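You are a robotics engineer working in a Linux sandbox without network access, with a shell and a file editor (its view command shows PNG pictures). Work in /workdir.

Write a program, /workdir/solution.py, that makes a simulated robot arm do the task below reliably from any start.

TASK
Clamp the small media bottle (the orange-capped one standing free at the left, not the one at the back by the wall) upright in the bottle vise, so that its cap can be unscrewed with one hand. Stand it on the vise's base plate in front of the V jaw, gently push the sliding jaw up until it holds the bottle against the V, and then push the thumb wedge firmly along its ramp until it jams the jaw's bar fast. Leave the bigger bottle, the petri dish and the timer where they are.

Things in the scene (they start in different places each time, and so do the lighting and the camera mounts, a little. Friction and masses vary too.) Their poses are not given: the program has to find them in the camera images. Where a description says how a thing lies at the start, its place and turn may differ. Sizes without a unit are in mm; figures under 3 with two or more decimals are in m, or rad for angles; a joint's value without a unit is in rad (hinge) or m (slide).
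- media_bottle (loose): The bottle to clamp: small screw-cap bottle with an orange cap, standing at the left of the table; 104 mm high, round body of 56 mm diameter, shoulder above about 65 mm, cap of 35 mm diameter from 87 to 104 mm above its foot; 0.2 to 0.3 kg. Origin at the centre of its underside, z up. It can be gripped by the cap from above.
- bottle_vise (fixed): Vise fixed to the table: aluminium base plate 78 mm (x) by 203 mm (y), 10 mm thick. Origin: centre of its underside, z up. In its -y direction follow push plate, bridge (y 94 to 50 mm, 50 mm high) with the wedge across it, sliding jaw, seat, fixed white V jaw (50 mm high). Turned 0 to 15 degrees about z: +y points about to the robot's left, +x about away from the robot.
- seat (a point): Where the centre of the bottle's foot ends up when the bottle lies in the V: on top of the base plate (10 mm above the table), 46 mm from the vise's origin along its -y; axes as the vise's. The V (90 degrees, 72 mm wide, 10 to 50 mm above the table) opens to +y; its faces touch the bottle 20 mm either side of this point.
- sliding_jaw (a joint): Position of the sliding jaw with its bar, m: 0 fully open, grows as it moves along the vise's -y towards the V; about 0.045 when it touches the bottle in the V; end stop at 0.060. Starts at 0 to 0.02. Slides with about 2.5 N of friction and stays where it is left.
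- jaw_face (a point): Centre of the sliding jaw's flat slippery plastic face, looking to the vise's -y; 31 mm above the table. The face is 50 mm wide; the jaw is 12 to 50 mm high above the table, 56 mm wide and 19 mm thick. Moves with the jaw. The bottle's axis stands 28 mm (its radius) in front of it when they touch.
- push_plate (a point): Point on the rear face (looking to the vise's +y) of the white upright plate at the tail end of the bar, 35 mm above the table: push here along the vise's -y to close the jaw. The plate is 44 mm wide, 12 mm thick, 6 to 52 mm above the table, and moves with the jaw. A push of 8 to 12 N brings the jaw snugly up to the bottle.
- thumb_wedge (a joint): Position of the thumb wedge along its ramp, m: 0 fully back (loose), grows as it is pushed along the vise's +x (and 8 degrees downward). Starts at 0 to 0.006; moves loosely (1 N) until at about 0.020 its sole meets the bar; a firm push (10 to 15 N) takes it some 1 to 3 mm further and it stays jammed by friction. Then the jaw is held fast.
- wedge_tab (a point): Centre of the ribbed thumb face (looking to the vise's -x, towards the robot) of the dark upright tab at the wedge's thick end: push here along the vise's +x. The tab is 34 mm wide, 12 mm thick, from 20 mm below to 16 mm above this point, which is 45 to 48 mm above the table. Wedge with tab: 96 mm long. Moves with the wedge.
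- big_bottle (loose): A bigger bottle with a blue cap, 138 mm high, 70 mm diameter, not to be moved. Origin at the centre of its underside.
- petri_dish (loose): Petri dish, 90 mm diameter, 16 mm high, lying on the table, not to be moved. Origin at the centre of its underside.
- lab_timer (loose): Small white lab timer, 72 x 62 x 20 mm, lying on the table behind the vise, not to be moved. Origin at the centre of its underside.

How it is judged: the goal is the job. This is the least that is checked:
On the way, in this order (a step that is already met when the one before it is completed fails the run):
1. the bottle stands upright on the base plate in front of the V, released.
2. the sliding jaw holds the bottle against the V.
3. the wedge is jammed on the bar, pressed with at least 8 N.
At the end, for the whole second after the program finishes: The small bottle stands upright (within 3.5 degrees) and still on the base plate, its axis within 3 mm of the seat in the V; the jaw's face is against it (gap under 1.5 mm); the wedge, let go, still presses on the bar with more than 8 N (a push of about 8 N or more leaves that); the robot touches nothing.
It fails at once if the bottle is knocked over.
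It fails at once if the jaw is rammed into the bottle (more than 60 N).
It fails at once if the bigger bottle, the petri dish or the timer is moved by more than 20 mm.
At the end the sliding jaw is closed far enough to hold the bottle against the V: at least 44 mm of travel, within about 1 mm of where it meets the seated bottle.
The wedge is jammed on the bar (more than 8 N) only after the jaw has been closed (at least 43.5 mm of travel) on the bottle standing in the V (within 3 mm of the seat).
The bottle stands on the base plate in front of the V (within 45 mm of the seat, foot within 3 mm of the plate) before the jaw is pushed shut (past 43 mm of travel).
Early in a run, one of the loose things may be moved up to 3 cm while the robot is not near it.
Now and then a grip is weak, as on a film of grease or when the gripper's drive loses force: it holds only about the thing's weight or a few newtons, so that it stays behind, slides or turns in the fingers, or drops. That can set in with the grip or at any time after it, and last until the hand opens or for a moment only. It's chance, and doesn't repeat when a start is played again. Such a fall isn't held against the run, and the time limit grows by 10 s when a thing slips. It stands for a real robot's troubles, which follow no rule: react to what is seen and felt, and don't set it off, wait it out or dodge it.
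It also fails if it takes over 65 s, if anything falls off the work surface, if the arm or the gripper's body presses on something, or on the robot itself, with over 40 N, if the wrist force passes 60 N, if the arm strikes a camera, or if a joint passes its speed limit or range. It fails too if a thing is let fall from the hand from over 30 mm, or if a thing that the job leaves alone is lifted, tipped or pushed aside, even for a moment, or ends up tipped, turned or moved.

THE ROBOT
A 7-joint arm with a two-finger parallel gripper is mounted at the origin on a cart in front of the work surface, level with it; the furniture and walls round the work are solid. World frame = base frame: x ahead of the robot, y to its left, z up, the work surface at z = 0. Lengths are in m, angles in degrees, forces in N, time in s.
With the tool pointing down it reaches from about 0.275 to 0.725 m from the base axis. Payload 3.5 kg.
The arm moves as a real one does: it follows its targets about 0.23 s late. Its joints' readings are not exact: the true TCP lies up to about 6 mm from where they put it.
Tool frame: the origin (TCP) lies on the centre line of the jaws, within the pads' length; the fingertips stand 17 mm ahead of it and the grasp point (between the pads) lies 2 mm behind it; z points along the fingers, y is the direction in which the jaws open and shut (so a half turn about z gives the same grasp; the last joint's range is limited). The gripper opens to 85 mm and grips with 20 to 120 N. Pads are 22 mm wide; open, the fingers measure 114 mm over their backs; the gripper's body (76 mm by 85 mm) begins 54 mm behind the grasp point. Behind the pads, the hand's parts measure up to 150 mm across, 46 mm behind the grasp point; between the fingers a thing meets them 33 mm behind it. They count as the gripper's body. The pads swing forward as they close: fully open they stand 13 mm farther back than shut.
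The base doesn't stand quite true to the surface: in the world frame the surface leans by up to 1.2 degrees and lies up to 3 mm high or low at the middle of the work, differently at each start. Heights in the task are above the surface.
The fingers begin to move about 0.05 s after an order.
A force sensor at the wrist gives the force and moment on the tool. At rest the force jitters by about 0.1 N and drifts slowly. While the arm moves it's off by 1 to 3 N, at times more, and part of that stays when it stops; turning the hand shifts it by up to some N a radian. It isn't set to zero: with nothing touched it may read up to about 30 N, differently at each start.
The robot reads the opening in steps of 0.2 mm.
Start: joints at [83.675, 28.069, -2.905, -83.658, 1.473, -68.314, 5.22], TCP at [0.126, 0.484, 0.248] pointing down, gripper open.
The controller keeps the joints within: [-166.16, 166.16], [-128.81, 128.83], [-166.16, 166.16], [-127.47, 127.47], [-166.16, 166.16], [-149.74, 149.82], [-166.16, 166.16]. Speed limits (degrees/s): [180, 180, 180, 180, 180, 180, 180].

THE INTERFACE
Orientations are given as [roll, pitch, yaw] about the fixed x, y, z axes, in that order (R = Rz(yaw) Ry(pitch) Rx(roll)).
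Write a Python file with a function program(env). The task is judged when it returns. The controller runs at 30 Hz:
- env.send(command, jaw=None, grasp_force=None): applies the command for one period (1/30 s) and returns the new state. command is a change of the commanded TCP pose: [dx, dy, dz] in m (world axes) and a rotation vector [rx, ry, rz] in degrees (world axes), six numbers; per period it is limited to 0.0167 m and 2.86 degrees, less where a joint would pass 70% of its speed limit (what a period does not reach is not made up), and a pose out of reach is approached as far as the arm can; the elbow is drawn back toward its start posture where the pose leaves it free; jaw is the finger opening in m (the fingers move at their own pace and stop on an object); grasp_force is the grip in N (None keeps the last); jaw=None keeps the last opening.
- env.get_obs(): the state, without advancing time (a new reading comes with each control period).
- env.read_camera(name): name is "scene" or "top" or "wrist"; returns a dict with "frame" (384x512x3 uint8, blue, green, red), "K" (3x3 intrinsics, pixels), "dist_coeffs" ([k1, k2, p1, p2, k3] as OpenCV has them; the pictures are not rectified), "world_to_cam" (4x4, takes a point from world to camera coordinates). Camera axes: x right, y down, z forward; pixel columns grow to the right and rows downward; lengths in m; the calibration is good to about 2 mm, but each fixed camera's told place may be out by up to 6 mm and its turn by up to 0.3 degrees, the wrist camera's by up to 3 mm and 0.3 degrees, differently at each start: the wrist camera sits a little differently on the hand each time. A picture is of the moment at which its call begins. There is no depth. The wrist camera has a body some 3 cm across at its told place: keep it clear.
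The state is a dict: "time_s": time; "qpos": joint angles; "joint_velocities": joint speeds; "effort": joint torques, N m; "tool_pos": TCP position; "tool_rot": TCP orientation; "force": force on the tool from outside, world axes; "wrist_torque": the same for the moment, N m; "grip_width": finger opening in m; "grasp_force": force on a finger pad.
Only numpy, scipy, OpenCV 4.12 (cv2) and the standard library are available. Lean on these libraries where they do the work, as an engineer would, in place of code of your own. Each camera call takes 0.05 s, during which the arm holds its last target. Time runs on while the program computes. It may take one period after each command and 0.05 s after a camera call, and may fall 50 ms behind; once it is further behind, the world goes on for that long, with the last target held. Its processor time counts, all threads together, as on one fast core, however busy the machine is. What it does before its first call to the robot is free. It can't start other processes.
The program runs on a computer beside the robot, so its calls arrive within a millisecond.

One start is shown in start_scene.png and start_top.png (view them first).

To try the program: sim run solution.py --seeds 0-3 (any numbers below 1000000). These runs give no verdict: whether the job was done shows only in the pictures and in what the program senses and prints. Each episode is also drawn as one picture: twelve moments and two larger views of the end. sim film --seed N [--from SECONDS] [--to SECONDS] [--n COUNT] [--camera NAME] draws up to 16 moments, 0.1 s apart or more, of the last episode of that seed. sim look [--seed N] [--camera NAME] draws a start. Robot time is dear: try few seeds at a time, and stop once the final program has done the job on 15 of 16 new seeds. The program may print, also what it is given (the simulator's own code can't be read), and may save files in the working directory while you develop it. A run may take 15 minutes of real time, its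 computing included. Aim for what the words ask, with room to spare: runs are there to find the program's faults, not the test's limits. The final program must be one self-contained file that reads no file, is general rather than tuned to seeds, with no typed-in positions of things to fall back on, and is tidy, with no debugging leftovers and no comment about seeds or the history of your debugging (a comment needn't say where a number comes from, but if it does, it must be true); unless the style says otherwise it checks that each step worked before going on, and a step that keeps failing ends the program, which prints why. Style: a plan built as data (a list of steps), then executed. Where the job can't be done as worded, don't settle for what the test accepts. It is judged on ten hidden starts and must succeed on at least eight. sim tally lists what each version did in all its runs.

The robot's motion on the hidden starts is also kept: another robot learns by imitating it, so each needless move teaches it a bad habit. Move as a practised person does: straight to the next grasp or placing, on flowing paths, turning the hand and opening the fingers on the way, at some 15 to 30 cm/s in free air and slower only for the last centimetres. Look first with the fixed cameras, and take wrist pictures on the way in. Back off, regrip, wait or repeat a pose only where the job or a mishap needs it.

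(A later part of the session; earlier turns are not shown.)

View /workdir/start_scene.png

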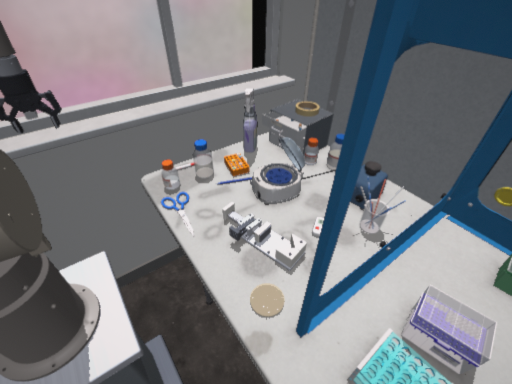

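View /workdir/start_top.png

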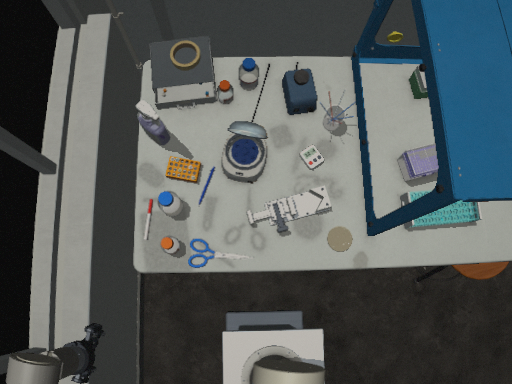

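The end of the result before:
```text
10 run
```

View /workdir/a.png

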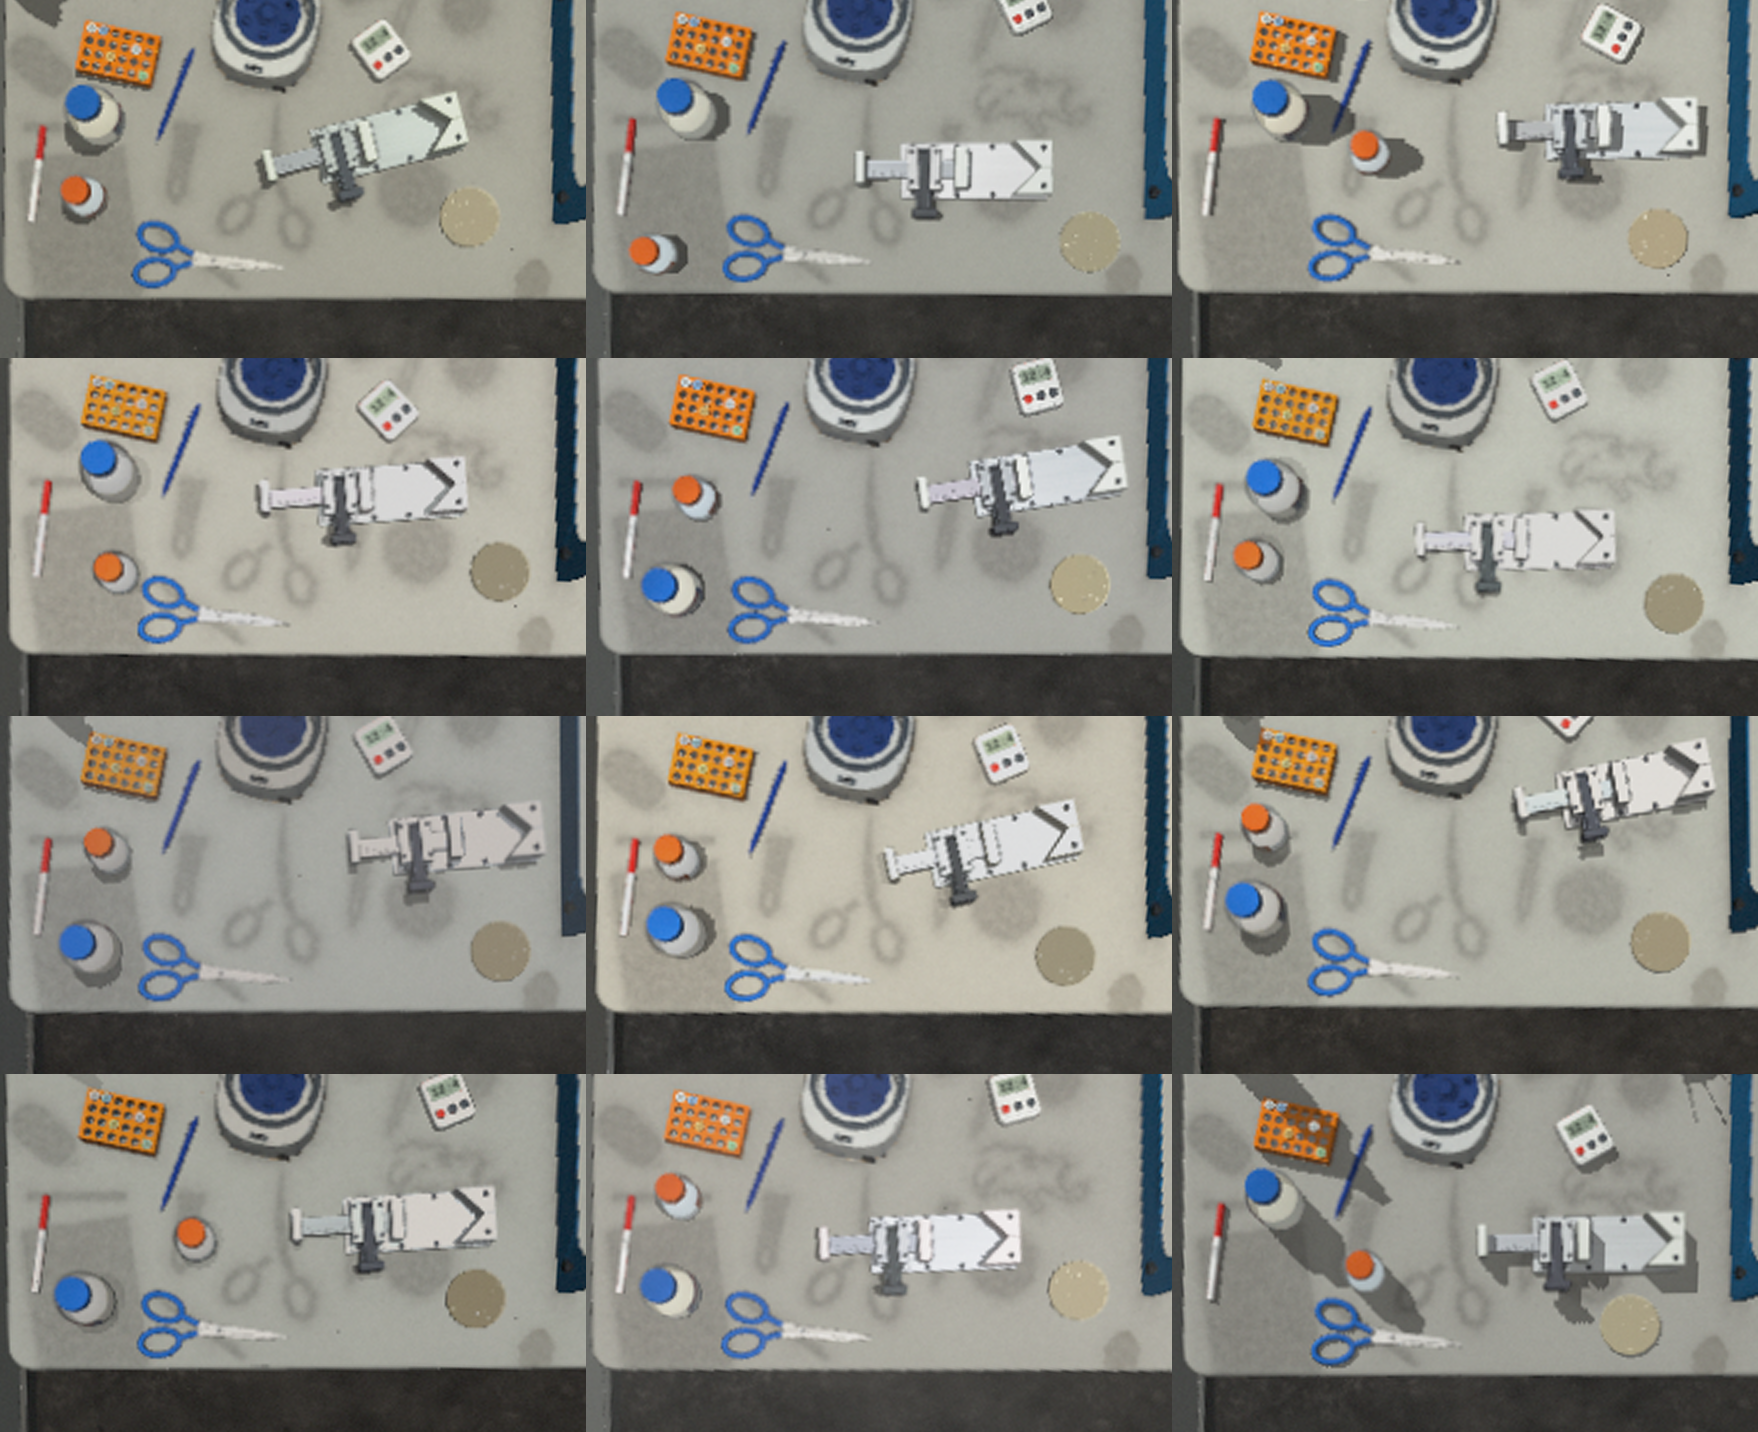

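```bash
cd /workdir; cat > probe2.py <<'E'
import numpy as np, cv2, pickle
from scipy.spatial.transform import Rotation as Ro
def program(env):
    o=env.get_obs(); p=o['tool_pos'].copy(); R=Ro.from_euler('xyz',o['tool_rot'],degrees=True)
    L=[];C=[]
    def go(q,yaw,T,jaw=None,shots=()):
        nonlocal p,R
        q=np.array(q);R1=Ro.from_euler('xyz',[180,0,yaw],degrees=True);rv=(R1*R.inv()).as_rotvec(degrees=True);d=q-p
        n=int(T*30);s0=0
        for i in range(1,n+16):
            t=min(1,i/n);s=t*t*(3-2*t)
            o=env.send(np.r_[d,rv]*(s-s0),jaw=jaw);s0=s;L.append((p+d*s,o))
            if i in shots:C.append((env.read_camera('wrist'),o))
        p=q;R=R1
        C.append((env.read_camera('wrist'),o));print(len(C)-1,q,(o['tool_pos']-q).round(4),o['tool_rot'].round(2),o['force'].round(1),o['qpos'].round(0))
    go([.39,.37,.2],0,1.8,0.06,shots=(30,40))
    go([.51,-.09,.2],0,2.2,shots=(35,45,55))
    go([.48,-.12,.11],0,1)
    go([.48,.02,.11],0,1)
    go([.51,-.13,.19],90,1.6,0)
    go([.51,-.03,.11],90,1)
    go([.51,.10,.11],90,1)
    go([.40,-.02,.11],0,1.6)
    pickle.dump((L,C),open('/workdir/d/close.pkl','wb'))
E
sim run probe2.py --seeds 1; cat > v2.py <<'E'
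import pickle,cv2,numpy as np
L,C=pickle.load(open('d/close.pkl','rb'))
f=[c['frame'] for c,o in C];f+=[f[0]*0]*(16-len(f))
cv2.imwrite('a.png',np.vstack([np.hstack(f[i:i+4]) for i in range(0,16,4)]))
E
python3 v2.py
```

View /workdir/a.png

```text
seed 1: ran (17.15 s)
  peaks (forces smoothed over 0.04 s; joint_speed as a share of its limit): {'wrist_N': 1.35, 'joint_speed': 0.5}
  printed:
    2 [0.39 0.37 0.2 ] [0.0015 0.004  0.0061] [ 1.7998e+02 -8.0000e-01  1.0000e-02] [ -2.3 -16.8  -7.6] [ 57.  39. -12. -76.   8. -66.  44.]
    6 [ 0.51 -0.09  0.2 ] [0.0019 0.0039 0.0057] [ 1.7999e+02 -7.9000e-01  2.0000e-02] [ -2.2 -16.8  -7.6] [  1.  34.  -8. -83.   5. -63.  -7.]
    7 [ 0.48 -0.12  0.11] [0.0022 0.0039 0.0065] [-1.7995e+02 -8.8000e-01 -9.0000e-02] [ -2.1 -16.7  -7.7] [ -3.  38.  -7. -93.   6. -48. -12.]
    8 [0.48 0.02 0.11] [0.0018 0.0021 0.0062] [180.    -0.84  -0.24] [ -2.2 -17.   -7.6] [ 14.  37.  -7. -96.   6. -46.   5.]
    9 [ 0.51 -0.13  0.19] [0.0015 0.003  0.0061] [179.99  -0.79  89.82] [  3.9 -16.2  -7.9] [-15.  30.  10. -88.  -5. -62. -94.]
    10 [ 0.51 -0.03  0.11] [0.0007 0.0027 0.0059] [-179.89   -0.82   89.84] [  3.9 -16.4  -8. ] [  0.  37.   4. -94.  -2. -50. -85.]
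    11 [0.51 0.1  0.11] [0.0019 0.0025 0.0061] [179.99  -0.82  89.82] [  4.  -16.4  -7.8] [ 16.  38.   1. -91.  -0. -51. -73.]
    12 [ 0.4  -0.02  0.11] [0.0022 0.0036 0.0062] [-1.7998e+02 -8.5000e-01 -2.0000e-02] [ -2.2 -16.8  -8. ] [  21.   36.  -22. -105.   19.  -42.  -11.]
seed 1 drawn, picture: /workdir/pics/film_13_1.png
1 run
```

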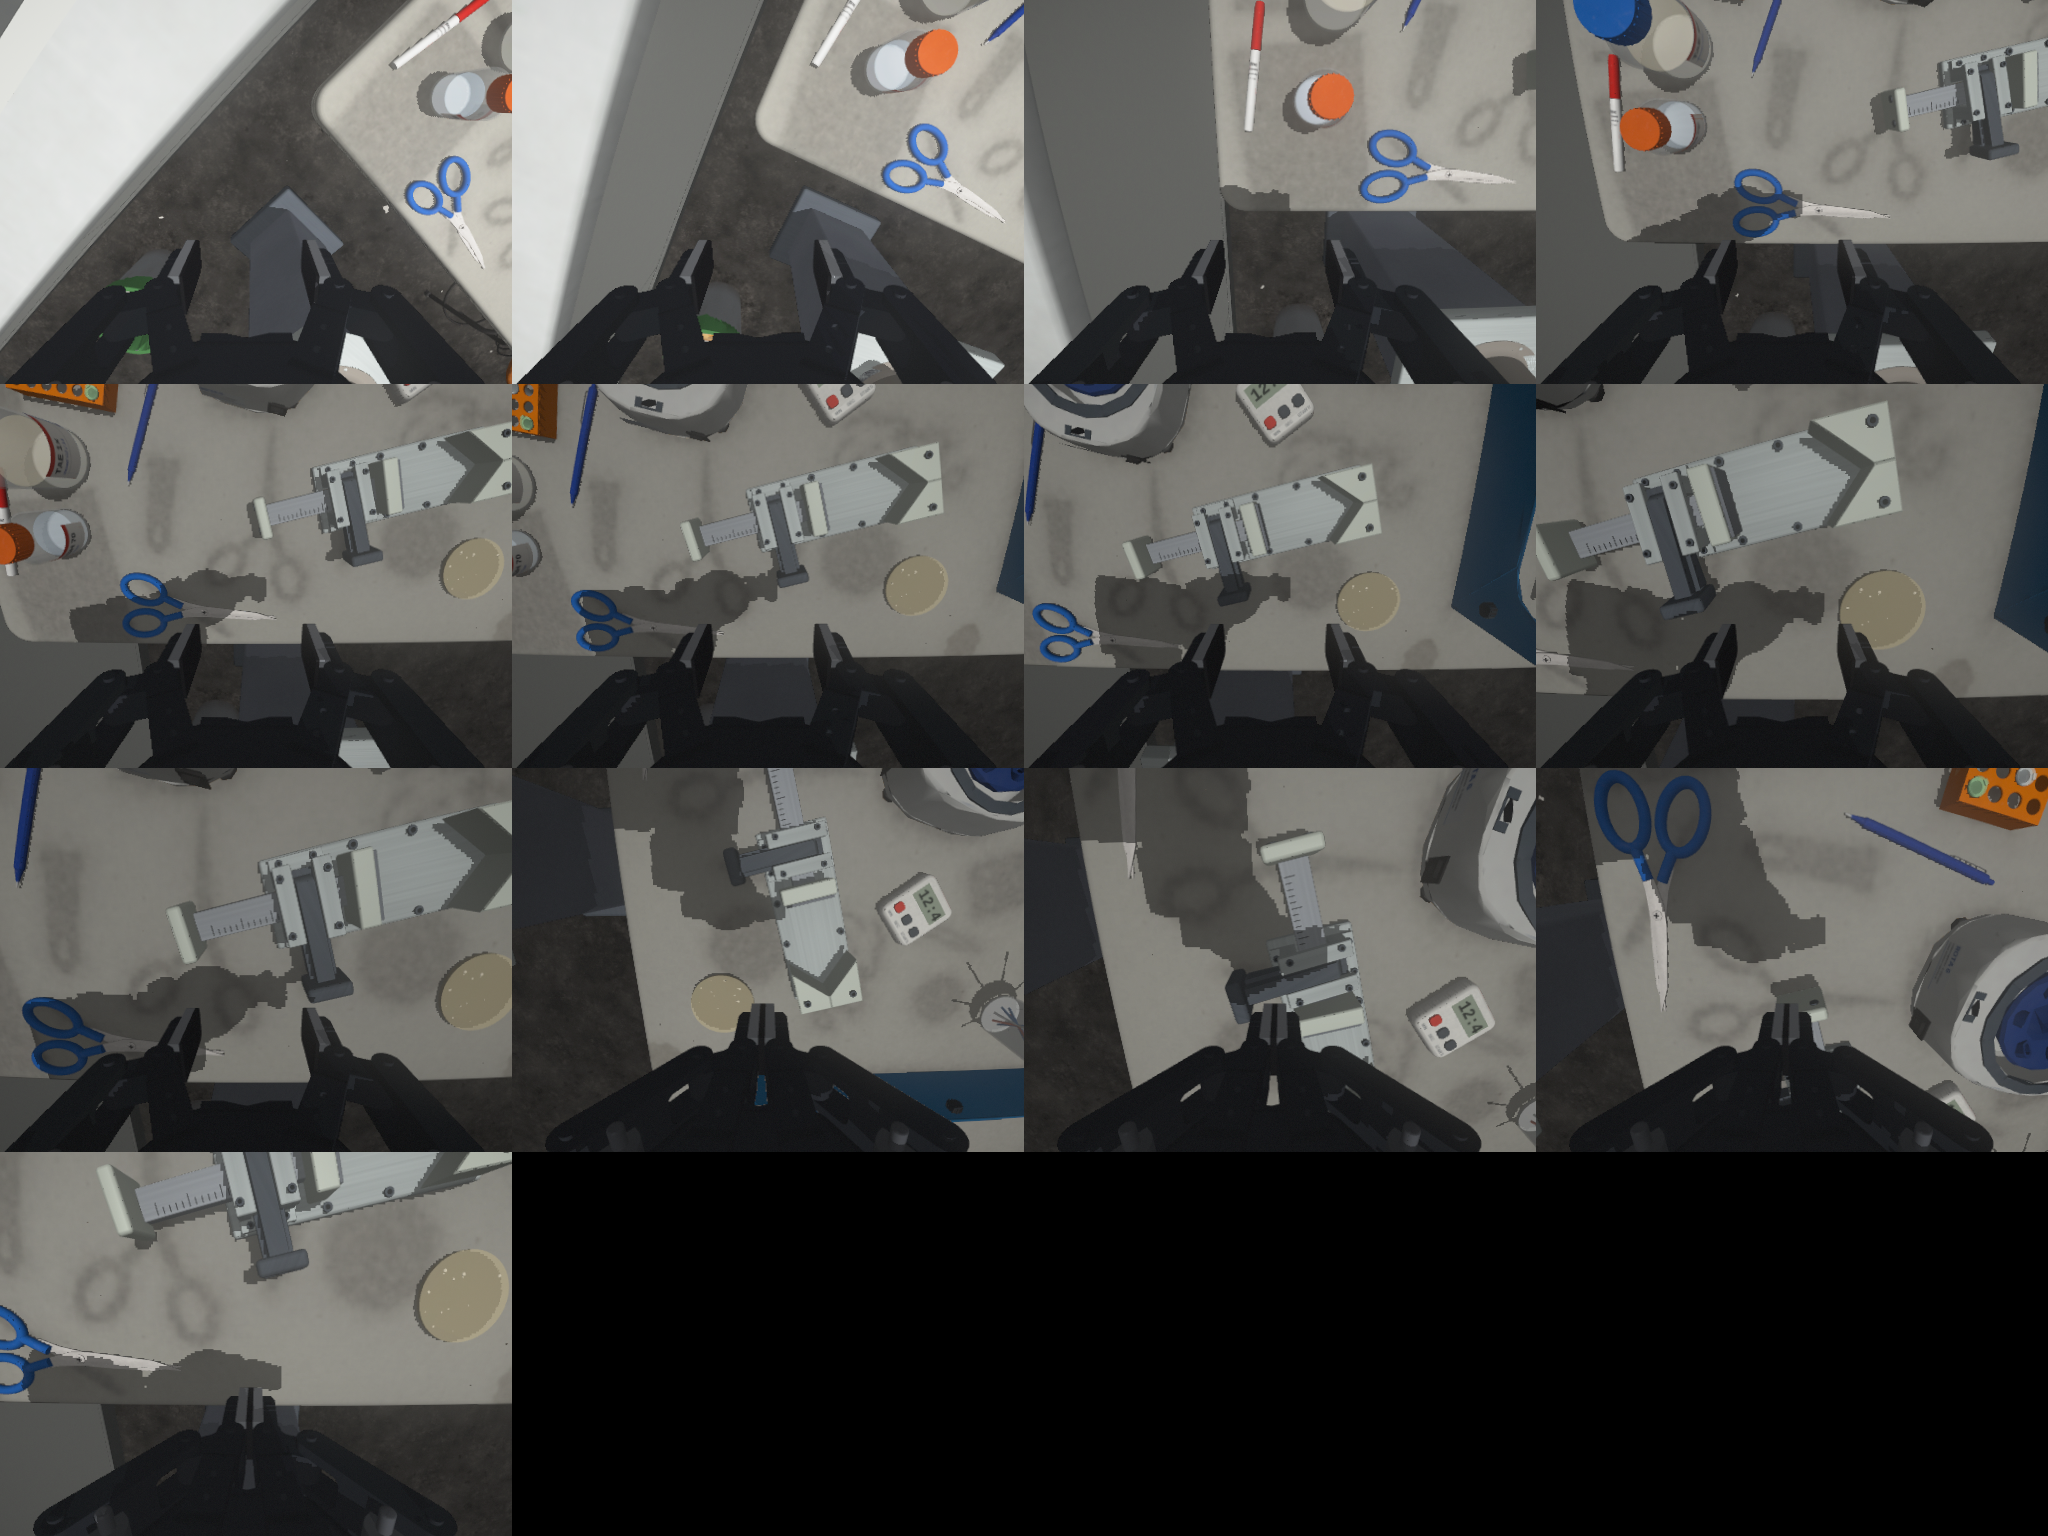

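```bash
cd /workdir; cat > v2.py <<'E'
import pickle,cv2,numpy as np
np.set_printoptions(precision=4,suppress=True,linewidth=150)
L,C=pickle.load(open('d/close.pkl','rb'))
for i in list(range(0,12))+list(range(40,72,2)): print(i,round(L[i][1]['time_s'],3),L[i][0],L[i][1]['tool_pos'],L[i][1]['tool_rot'],L[i][1]['force'],L[i][1]['grip_width'])
for k,n in ((7,'a'),(8,'b')):
  f=C[k][0]['frame'];f=f[0:260,0:400] if k==7 else f[20:280,112:512]
  cv2.imwrite(n+'.png',cv2.convertScaleAbs(cv2.resize(f,None,fx=4,fy=4,interpolation=cv2.INTER_CUBIC),alpha=1.4))
from scipy.spatial.transform import Rotation as Ro
for c,o in C:
  T=np.eye(4);T[:3,:3]=Ro.from_euler('xyz',o['tool_rot'],degrees=True).as_matrix();T[:3,3]=o['tool_pos']
  M=np.linalg.inv(T)@np.linalg.inv(c['world_to_cam']);print(M[:3,3],Ro.from_matrix(M[:3,:3]).as_euler('xyz',degrees=True))
E
python3 v2.py
```

View /workdir/a.png

View /workdir/b.png

```text
0 0.033 [0.1249 0.4803 0.2422] [0.1246 0.4804 0.2422] [-179.9935    0.8343   75.4276] [  2.759  -17.118   -7.7856] 0.085324
1 0.067 [0.1257 0.48   0.242 ] [0.1247 0.4804 0.2423] [-179.9961    0.8208   75.4218] [  3.0554 -17.0976  -8.1028] 0.083996
2 0.1 [0.127  0.4794 0.2418] [0.1247 0.4805 0.2423] [-179.9969    0.8107   75.4185] [  3.0729 -17.066   -7.5343] 0.079846
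3 0.133 [0.1288 0.4787 0.2415] [0.1247 0.4804 0.2423] [-179.9956    0.8183   75.4223] [  2.7505 -17.0215  -7.719 ] 0.07553
4 0.167 [0.131  0.4778 0.2412] [0.1246 0.4804 0.2422] [-179.9939    0.8289   75.4197] [  2.7441 -16.7838  -7.7076] 0.070882
5 0.2 [0.1337 0.4766 0.2408] [0.1247 0.4804 0.2422] [-179.9954    0.8277   75.3409] [  2.4786 -16.9437  -7.9221] 0.066234
6 0.233 [0.1369 0.4753 0.2403] [0.1251 0.4803 0.2423] [179.989    0.8161  75.1949] [  2.4526 -16.8385  -8.0885] 0.061586
7 0.267 [0.1404 0.4739 0.2397] [0.1262 0.48   0.2425] [179.9554   0.7834  74.9303] [  2.3449 -16.8273  -8.1514] 0.060092
8 0.3 [0.1443 0.4722 0.2391] [0.1279 0.4798 0.2429] [179.9403   0.6866  74.5229] [  2.2822 -16.7271  -7.7546] 0.060092
9 0.333 [0.1486 0.4705 0.2384] [0.13   0.4796 0.2435] [179.9408   0.5565  73.9924] [  2.2552 -17.0705  -7.3611] 0.059926
10 0.367 [0.1532 0.4685 0.2377] [0.1324 0.4791 0.2439] [179.944    0.4318  73.358 ] [  2.1538 -17.0421  -7.6416] 0.059926
11 0.4 [0.1581 0.4665 0.2369] [0.1352 0.4785 0.2442] [179.945    0.3285  72.6212] [  2.4037 -16.9262  -7.0026] 0.059926
40 1.467 [0.3513 0.3861 0.2062] [0.3218 0.4024 0.2172] [179.8797  -0.5927  19.847 ] [ -0.4531 -16.9556  -8.422 ] 0.059926
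42 1.533 [0.3615 0.3819 0.2045] [0.3333 0.3974 0.2152] [179.8613  -0.6614  16.7834] [ -0.6785 -17.628   -7.791 ] 0.059926
44 1.6 [0.3703 0.3782 0.2031] [0.3422 0.3941 0.2138] [179.9243  -0.718   14.1631] [ -1.9554 -16.2931  -8.3825] 0.059926
46 1.667 [0.3778 0.3751 0.2019] [0.3511 0.3904 0.2123] [179.9517  -0.7267  11.5394] [ -2.4377 -16.5815  -7.9487] 0.059926
48 1.733 [0.3836 0.3727 0.201 ] [0.3603 0.3865 0.2109] [179.9553  -0.7624   8.9594] [ -1.6991 -16.9503  -8.0491] 0.059926
50 1.8 [0.3876 0.371  0.2004] [0.3688 0.3828 0.2095] [179.9588  -0.7921   6.5836] [ -2.1413 -16.7097  -7.1693] 0.059926
52 1.867 [0.3897 0.3701 0.2   ] [0.3763 0.3794 0.2082] [179.947   -0.8203   4.4951] [ -1.9807 -16.8238  -6.5822] 0.059926
54 1.933 [0.39 0.37 0.2 ] [0.3827 0.3762 0.2074] [179.9255  -0.8621   2.737 ] [ -0.9321 -17.0036  -8.0335] 0.059926
56 2.0 [0.39 0.37 0.2 ] [0.3868 0.3743 0.2068] [179.9743  -0.8298   1.4626] [ -1.4448 -17.355   -7.7898] 0.059926
58 2.067 [0.39 0.37 0.2 ] [0.3887 0.3741 0.2063] [-179.9704   -0.7808    0.7701] [ -2.2071 -16.9     -8.0679] 0.059926
60 2.133 [0.39 0.37 0.2 ] [0.3898 0.374  0.2061] [-179.9774   -0.79      0.424 ] [ -2.4306 -16.6639  -7.677 ] 0.059926
62 2.2 [0.39 0.37 0.2 ] [0.3905 0.3738 0.2054] [179.9657  -0.7591   0.2196] [ -2.1406 -16.9095  -8.2229] 0.059926
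64 2.267 [0.39 0.37 0.2 ] [0.391  0.374  0.2052] [179.9508  -0.7512   0.114 ] [ -2.1354 -16.936   -8.0342] 0.059926
66 2.333 [0.39 0.37 0.2 ] [0.3915 0.3744 0.2058] [179.9991  -0.8074   0.0576] [ -2.2366 -16.6789  -7.6135] 0.059926
68 2.4 [0.39 0.37 0.2 ] [0.3915 0.374  0.2061] [179.9848  -0.7994   0.0075] [ -2.2751 -16.7946  -7.5987] 0.059926
70 2.517 [0.3903 0.3688 0.2   ] [0.3916 0.3736 0.2061] [179.9858  -0.8002  -0.0418] [ -2.4294 -16.7813  -7.8586] 0.059926
[ 0.0837  0.003  -0.1264] [-18.8169  -0.0186  89.9807]
[ 0.0837  0.003  -0.1264] [-18.8171  -0.0183  89.9807]
[ 0.0837  0.003  -0.1264] [-18.8172  -0.0185  89.9804]
[ 0.0837  0.003  -0.1264] [-18.8171  -0.0184  89.9809]
[ 0.0837  0.003  -0.1264] [-18.8169  -0.0184  89.9805]
[ 0.0837  0.003  -0.1264] [-18.817   -0.0185  89.9803]
[ 0.0837  0.003  -0.1264] [-18.8168  -0.0182  89.9805]
[ 0.0837  0.003  -0.1264] [-18.8169  -0.0184  89.9803]
[ 0.0837  0.003  -0.1264] [-18.8172  -0.0183  89.9806]
[ 0.0837  0.003  -0.1264] [-18.8169  -0.0184  89.9806]
[ 0.0837  0.003  -0.1264] [-18.8171  -0.0185  89.9807]
[ 0.0837  0.003  -0.1264] [-18.8169  -0.0184  89.9805]
[ 0.0837  0.003  -0.1264] [-18.8172  -0.0184  89.9803]
```

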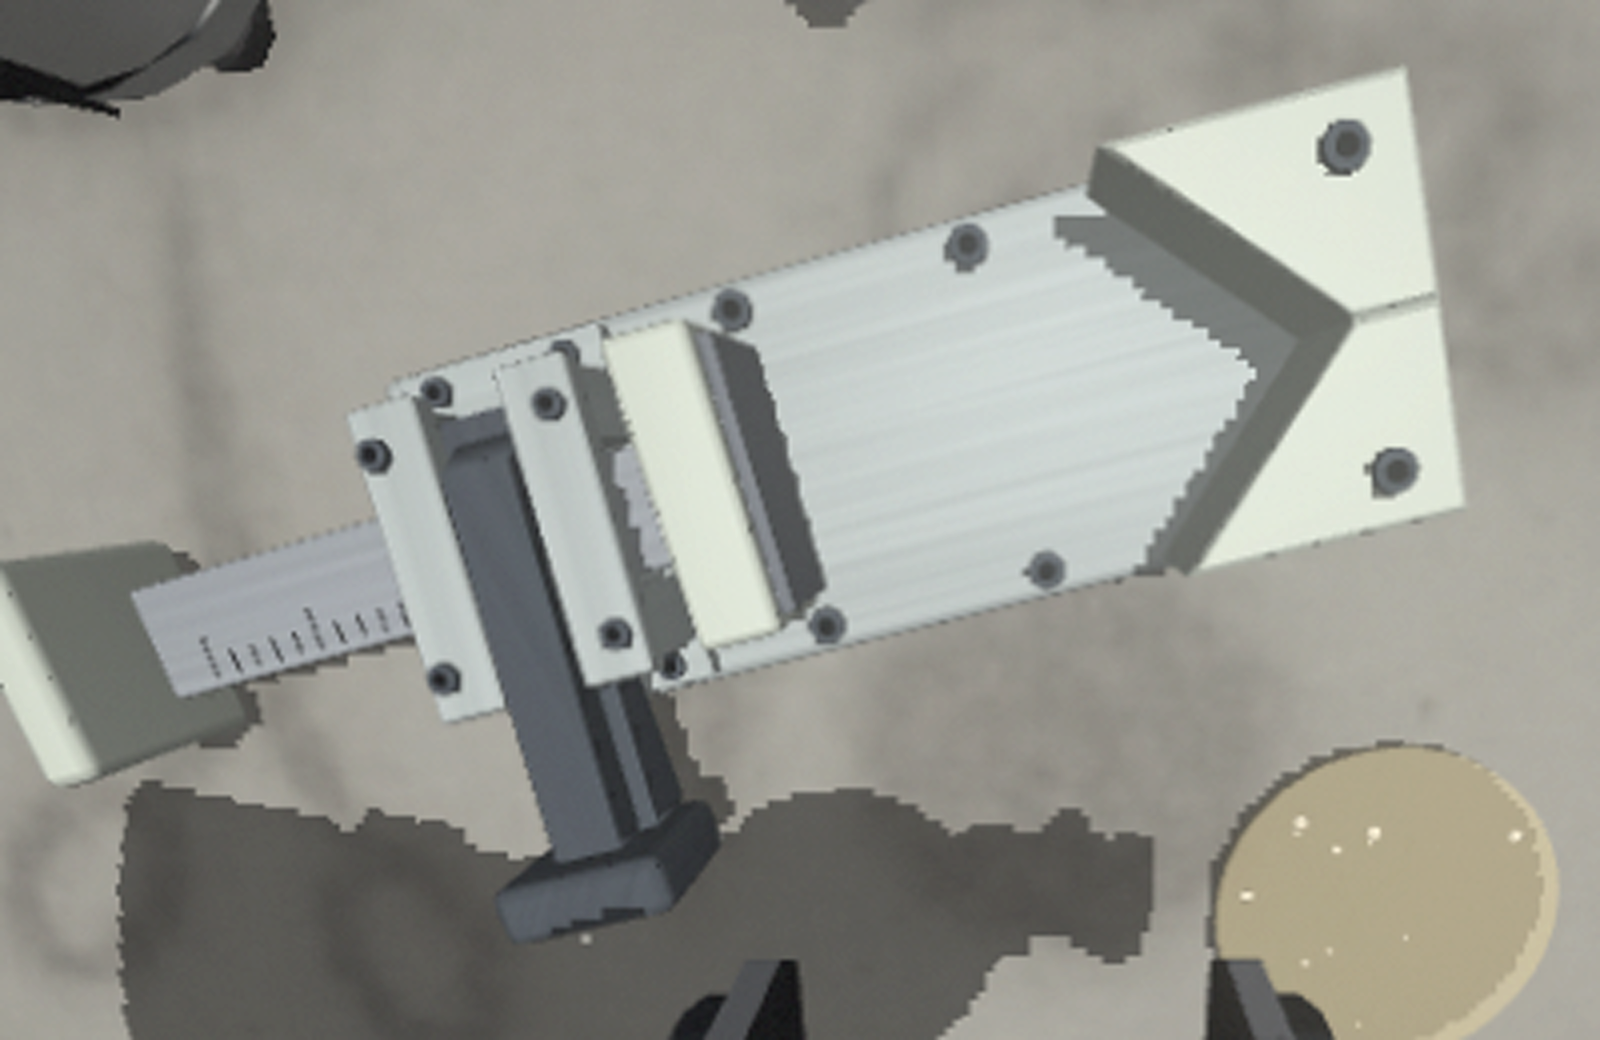

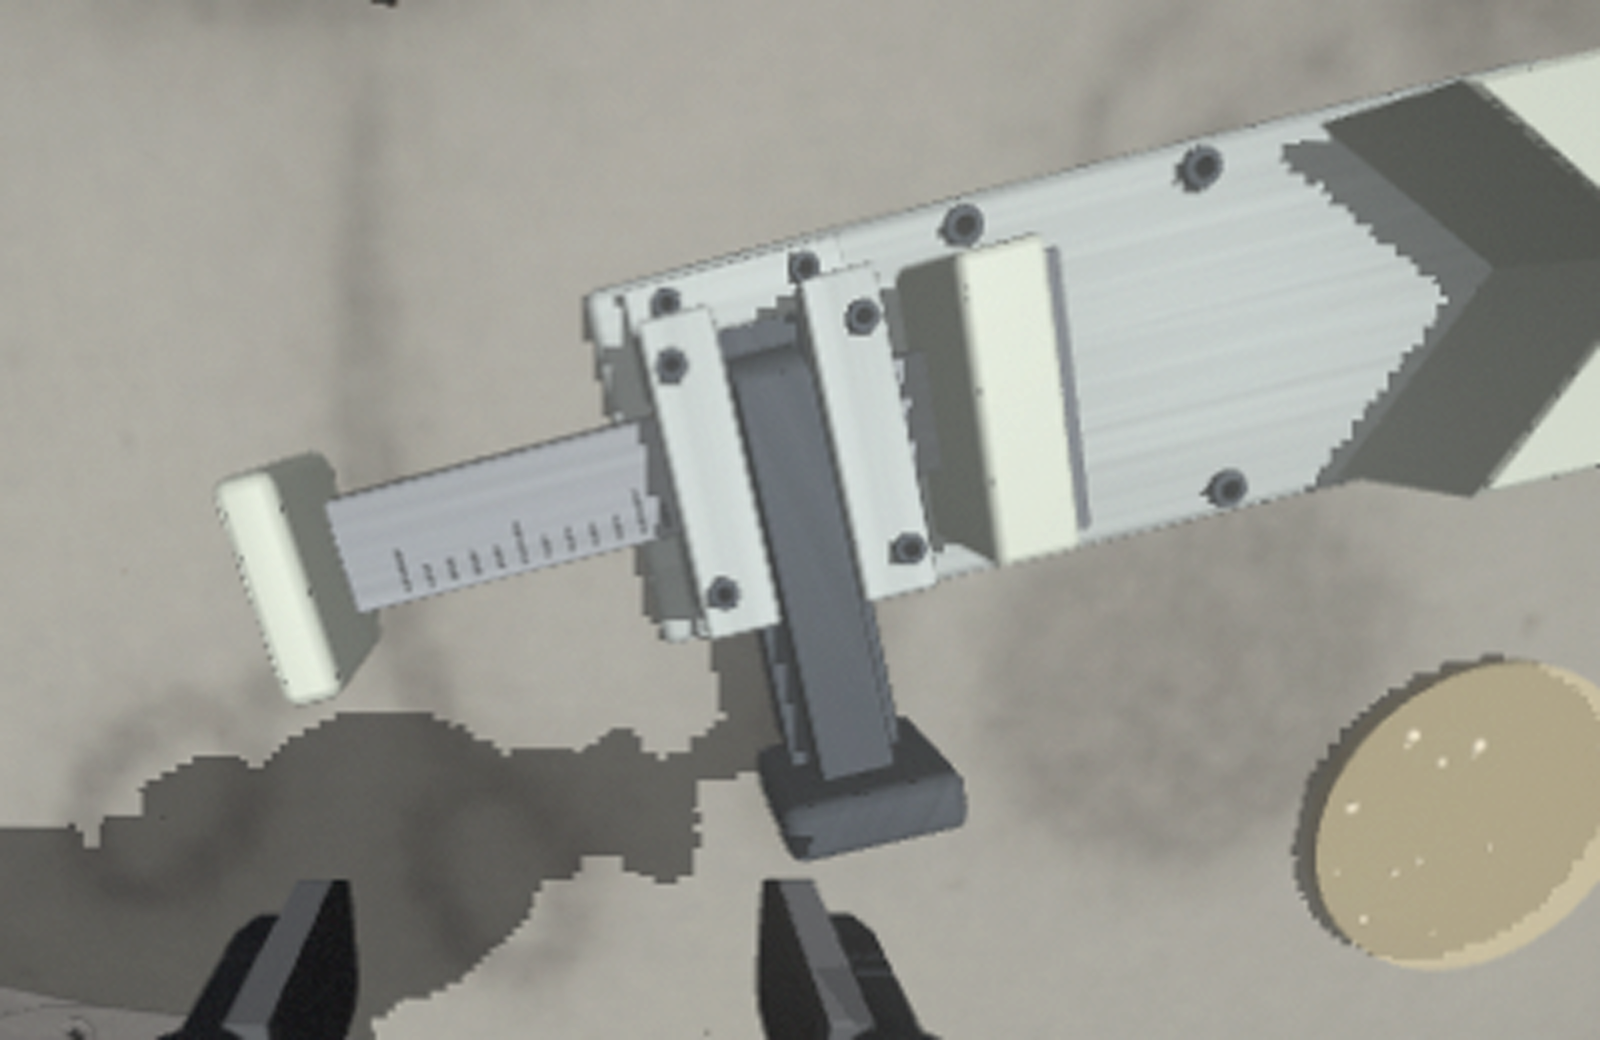

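```bash
cd /workdir; cat > model.py <<'E'
import pickle,cv2,numpy as np
from scipy.optimize import least_squares
from scipy.spatial.transform import Rotation as Ro
np.set_printoptions(precision=1,suppress=True,linewidth=150)
L,C=pickle.load(open('d/close.pkl','rb'));C=[c for c,o in C]
def proj(c,P):
    T=np.array(c['world_to_cam']);p=np.atleast_2d(P)@T[:3,:3].T+T[:3,3];n=p[:,:2]/p[:,2:];n=n*(1+c['dist_coeffs'][0]*(n**2).sum(1))[:,None]
    K=np.array(c['K']);return n*K[0,0]+K[:2,2]
def back(c,uv,z):
    n=cv2.undistortPoints(np.array(uv,float).reshape(-1,1,2),np.array(c['K']),np.array(c['dist_coeffs'])).reshape(-1,2)
    T=np.linalg.inv(c['world_to_cam']);d=np.c_[n,np.ones(len(n))]@T[:3,:3].T
    return T[:3,3]+d*((z-T[2,3])/d[:,2])[:,None]
px=lambda a,o=(0,0):(np.array(a)+.5)/4-.5+o
s7=px([(1346,146),(1396,470),(968,244),(1047,569),(732,310),(827,625),(546,402),(614,634),(370,455),(441,678)])
P=back(C[7],s7,np.array([.05]*2+[.01]*4+[.05]*4))
def cen(c,uv,r):
    g=cv2.cvtColor(c['frame'],6).astype('f')
    d=cv2.GaussianBlur(g,(0,0),r*.5)-cv2.GaussianBlur(g,(0,0),r*1.0)
    x,y=np.round(uv).astype(int)
    if not(10<x<502 and 10<y<374):return None
    w=d[y-5:y+6,x-5:x+6];j,i=np.unravel_index(w.argmin(),w.shape)
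    if w.min()>-6 or min(i,j)==0 or max(i,j)==10:return None
    x+=i-5;y+=j-5;f=lambda a,b,c:.5*(a-c)/(a-2*b+c)
    return np.array([x+f(*d[y,x-1:x+2]),y+f(*d[y-1:y+2,x])])
V=[3,4,5,6,7,8,9,10,12]
for it in range(2):
  O=[]
  for k in range(10):
    ob=[(v,cen(C[v],proj(C[v],P[k])[0],3.5)) for v in V];ob=[o for o in ob if o[1] is not None]
    r=least_squares(lambda p:np.concatenate([proj(C[v],p)[0]-u for v,u in ob]),P[k],loss='soft_l1',f_scale=.7);P[k]=r.x
    e=np.linalg.norm(r.fun.reshape(-1,2),axis=1)
    if it:print(k,P[k]*1e3,[v for v,u in ob],e)
    O+=[(k,v,u) for (v,u),ee in zip(ob,e) if ee<3.5]
# free-camera bundle adjustment with weak priors
def cams(x):
    out={}
    for i,v in enumerate(V):
        D=np.eye(4);D[:3,:3]=Ro.from_rotvec(x[30+6*i:33+6*i]).as_matrix();D[:3,3]=x[33+6*i:36+6*i]
        out[v]=dict(C[v],world_to_cam=D@C[v]['world_to_cam'])
    return out
def res(x):
    c=cams(x);Q=x[:30].reshape(-1,3)
    return np.r_[np.concatenate([proj(c[v],Q[k])[0]-u for k,v,u in O])/.3,(x[30:].reshape(-1,6)/np.array([.006]*3+[.0015]*3)).ravel()]
r=least_squares(res,np.r_[P.ravel(),np.zeros(6*len(V))],loss='soft_l1');P=r.x[:30].reshape(-1,3);c=cams(r.x)
mid=(P[::2]+P[1::2])/2;ey=(mid[3]+mid[4])/2-mid[0];ey/=np.linalg.norm(ey);ex=(P[::2]-P[1::2]).sum(0);ex-=ey*(ex@ey);ex/=np.linalg.norm(ex);R=np.c_[ex,ey,np.cross(ex,ey)]
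print(Ro.from_matrix(R).as_euler('xyz',degrees=True));print((P-mid[0])@R*1e3)
def tri(a,b):
    u=px(a);w=px(b,(112,20))
    r=least_squares(lambda p:np.r_[proj(c[7],p)[0]-u,proj(c[8],p)[0]-w],mid[0]);return (r.x-mid[0])@R*1e3,np.abs(r.fun).max().round(1)
def on(v,a,z):
    u=px(a,(112,20) if v==8 else (0,0))
    return least_squares(lambda p:proj(c[v],mid[0]+R@np.r_[p,z])[0]-u,[0,0]).x*1e3
for n,a,b in [('Vtip+',(1103,148),(1470,80)),('Vtip-',(1196,572),(1482,494)),('jaw rear+',(604,338),(957,254)),('jaw rear-',(706,650),(1003,565)),('jaw fr+',(686,319),(1042,235)),('jaw fr-',(782,630),(1078,546)),('bridge a',(349,413),(641,321)),('bridge b',(446,723),(712,638)),('bridge c',(563,351),(876,263)),('bridge d',(651,671),(936,583)),('tab',(518,944),(805,860)),('tab',(670,910),(965,822)),('tab in',(497,895),(787,820)),('tab in',(650,862),(957,780)),('plate',(55,788),(292,706)),('plate end',(392,383),(584,295)),('bar',(132,594),(327,502)),('bar',(180,697),(360,612))]:print(n,*tri(a,b))
for a in [(1405,67),(1464,505),(1352,320),(1103,148),(1196,572)]:print(on(7,a,-.001))
for a in [(214,484),(268,470),(290,706),(338,696)]:print('pp',on(8,a,.001))
E
python3 model.py
```

```text
0 [ 609.2 -171.5   51.6] [5, 6, 7, 9] [1.  1.6 1.6 1. ]
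1 [ 557.7 -184.4   51.4] [5, 6, 7, 9] [1.  1.6 0.7 0.9]
2 [ 599.4 -106.9   14.2] [4, 5, 6, 7, 8, 9, 10] [2.2 1.3 0.7 0.5 0.6 1.4 1.2]
3 [ 535.8 -122.3   15.3] [4, 5, 6, 7, 8, 9, 12] [2.  1.  0.4 0.5 0.3 1.5 1.5]
4 [588.1 -58.7  13.8] [3, 4, 5, 6, 7, 8, 9, 10] [2.4 1.  0.7 0.4 0.2 0.7 5.  1.6]
5 [523.4 -74.8  15.2] [4, 5, 6, 7, 9, 10, 12] [2.2 2.6 0.4 0.4 1.6 1.  1.7]
6 [569.3 -31.4  43.5] [4, 5, 6, 7, 8, 9, 10] [1.1 0.4 0.1 0.2 0.3 2.5 2.5]
7 [528.4 -41.5  49.8] [3, 4, 5, 6, 7, 8, 9, 10, 12] [2.4 1.2 0.5 0.1 0.4 0.4 2.2 1.8 2.7]
8 [561.    2.1  44.5] [4, 5, 6, 7, 8, 9, 10] [1.2 0.4 0.1 0.3 0.3 2.5 2.5]
9 [520.3  -7.8  50.6] [3, 4, 5, 6, 7, 8, 9, 10, 12] [2.1 0.9 0.5 0.2 0.5 0.3 2.7 2.5 1.5]
[-2.6  2.5 13.7]
[[ 26.    0.    1.1]
 [-26.   -0.   -1.1]
 [ 33.8  65.2 -35.5]
 [-31.6  65.1 -38.5]
 [ 34.  114.  -33.1]
 [-32.1 114.2 -36.4]
 [ 21.1 143.2  -3.2]
 [-21.  143.1   1. ]
 [ 21.  177.6  -1. ]
 [-21.1 177.3   3.2]]
Vtip+ [35.  38.3 -0.4] 0.5
Vtip- [-35.4  37.4  -3.1] 0.1
jaw rear+ [ 27.3 126.8   2.3] 0.2
jaw rear- [-27.8 126.7   1.5] 0.1
jaw fr+ [ 26.9 112.2   1.5] 0.1
jaw fr- [-27.7 112.4  -0.2] 0.0
bridge a [ 29.7 181.4  -4.9] 0.1
bridge b [-29.3 181.3   1. ] 0.0
bridge c [ 29.4 138.5  -6.5] 0.2
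bridge d [-29.  138.7  -0.1] 0.4
tab [-70.6 173.5  16.4] 0.1
tab [-70.7 143.5  14.3] 0.4
tab in [-61.7 175.   15.1] 1.0
tab in [-61.3 143.8  15. ] 0.4
plate [-22.  260.9   9.8] 0.1
plate end [ 39.7 191.4 -37.3] 0.3
bar [ 11.7 250.9 -15.7] 0.4
bar [-11.5 251.2 -16.7] 0.1
[ 34.8 -10.3]
[-34.4  -9.4]
[-0.5  4.2]
[34.9 38.3]
[-35.1  37.5]
pp [ 20.9 265.5]
pp [ 20.8 254.6]
pp [-23.9 264.9]
pp [-24.1 254.9]
```

```bash
cd /workdir; python3 - <<'E'
s=open('model.py').read()
s=s.replace("ey=(mid[3]+mid[4])/2-mid[0];","ey=mid[2]-mid[1];ey=(mid[3]+mid[4])/2-mid[0];nz=np.cross(P[2]-P[3]+P[4]-P[5],mid[2]-mid[1]);nz/=np.linalg.norm(nz);ey-=nz*(ey@nz);").replace("ex=(P[::2]-P[1::2]).sum(0);","ex=np.cross(ey,nz);")
s+="""
for a in [(214,484),(268,470),(290,706),(338,696)]:print('pp',on(8,a,.000))
for a in [(1120,0)]:pass
f=C[10]['frame'][40:260,150:400];cv2.imwrite('a.png',cv2.convertScaleAbs(cv2.resize(f,None,fx=5,fy=5,interpolation=cv2.INTER_CUBIC),alpha=1.4))
"""
open('model.py','w').write(s)
E
python3 model.py | tail -42
```

```text
[ 0.1 -0.2 13.8]
[[ 26.1   0.   -0.2]
 [-26.1  -0.    0.2]
 [ 32.   63.4 -40.1]
 [-33.4  63.3 -39.9]
 [ 32.3 112.3 -39.9]
 [-33.8 112.4 -40.1]
 [ 21.  142.9 -10.8]
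 [-20.9 143.   -4.6]
 [ 20.9 177.3 -10.3]
 [-20.9 177.3  -4. ]]
Vtip+ [35.  38.2 -3.9] 0.5
Vtip- [-35.5  37.3  -3.1] 0.1
jaw rear+ [ 27.4 126.7  -4.8] 0.2
jaw rear- [-27.7 126.7  -3.1] 0.1
jaw fr+ [ 26.9 112.1  -5. ] 0.1
jaw fr- [-27.7 112.3  -4.1] 0.0
bridge a [ 29.4 180.9 -14.7] 0.1
bridge b [-29.2 181.2  -6. ] 0.0
bridge c [ 29.  138.  -14.3] 0.2
bridge d [-28.9 138.6  -5.2] 0.4
tab [-69.7 174.2  11.7] 0.1
tab [-69.9 144.2  11. ] 0.4
tab in [-60.9 175.7   9.9] 1.0
tab in [-60.5 144.5  11.3] 0.4
plate [-21.5 261.1  -1.3] 0.1
plate end [ 37.9 189.4 -48. ] 0.3
bar [ 10.9 249.9 -27.9] 0.4
bar [-12.3 250.2 -27.8] 0.1
[ 34.5 -10. ]
[-34.7 -10.1]
[-0.5  4.2]
[34.1 38.5]
[-35.1  37.5]
pp [ 21.4 260.3]
pp [ 21.3 250.3]
pp [-20.9 260.6]
pp [-21.2 251.3]
pp [ 21.4 260.7]
pp [ 21.3 250.6]
pp [-21.2 261. ]
pp [-21.5 251.6]
```

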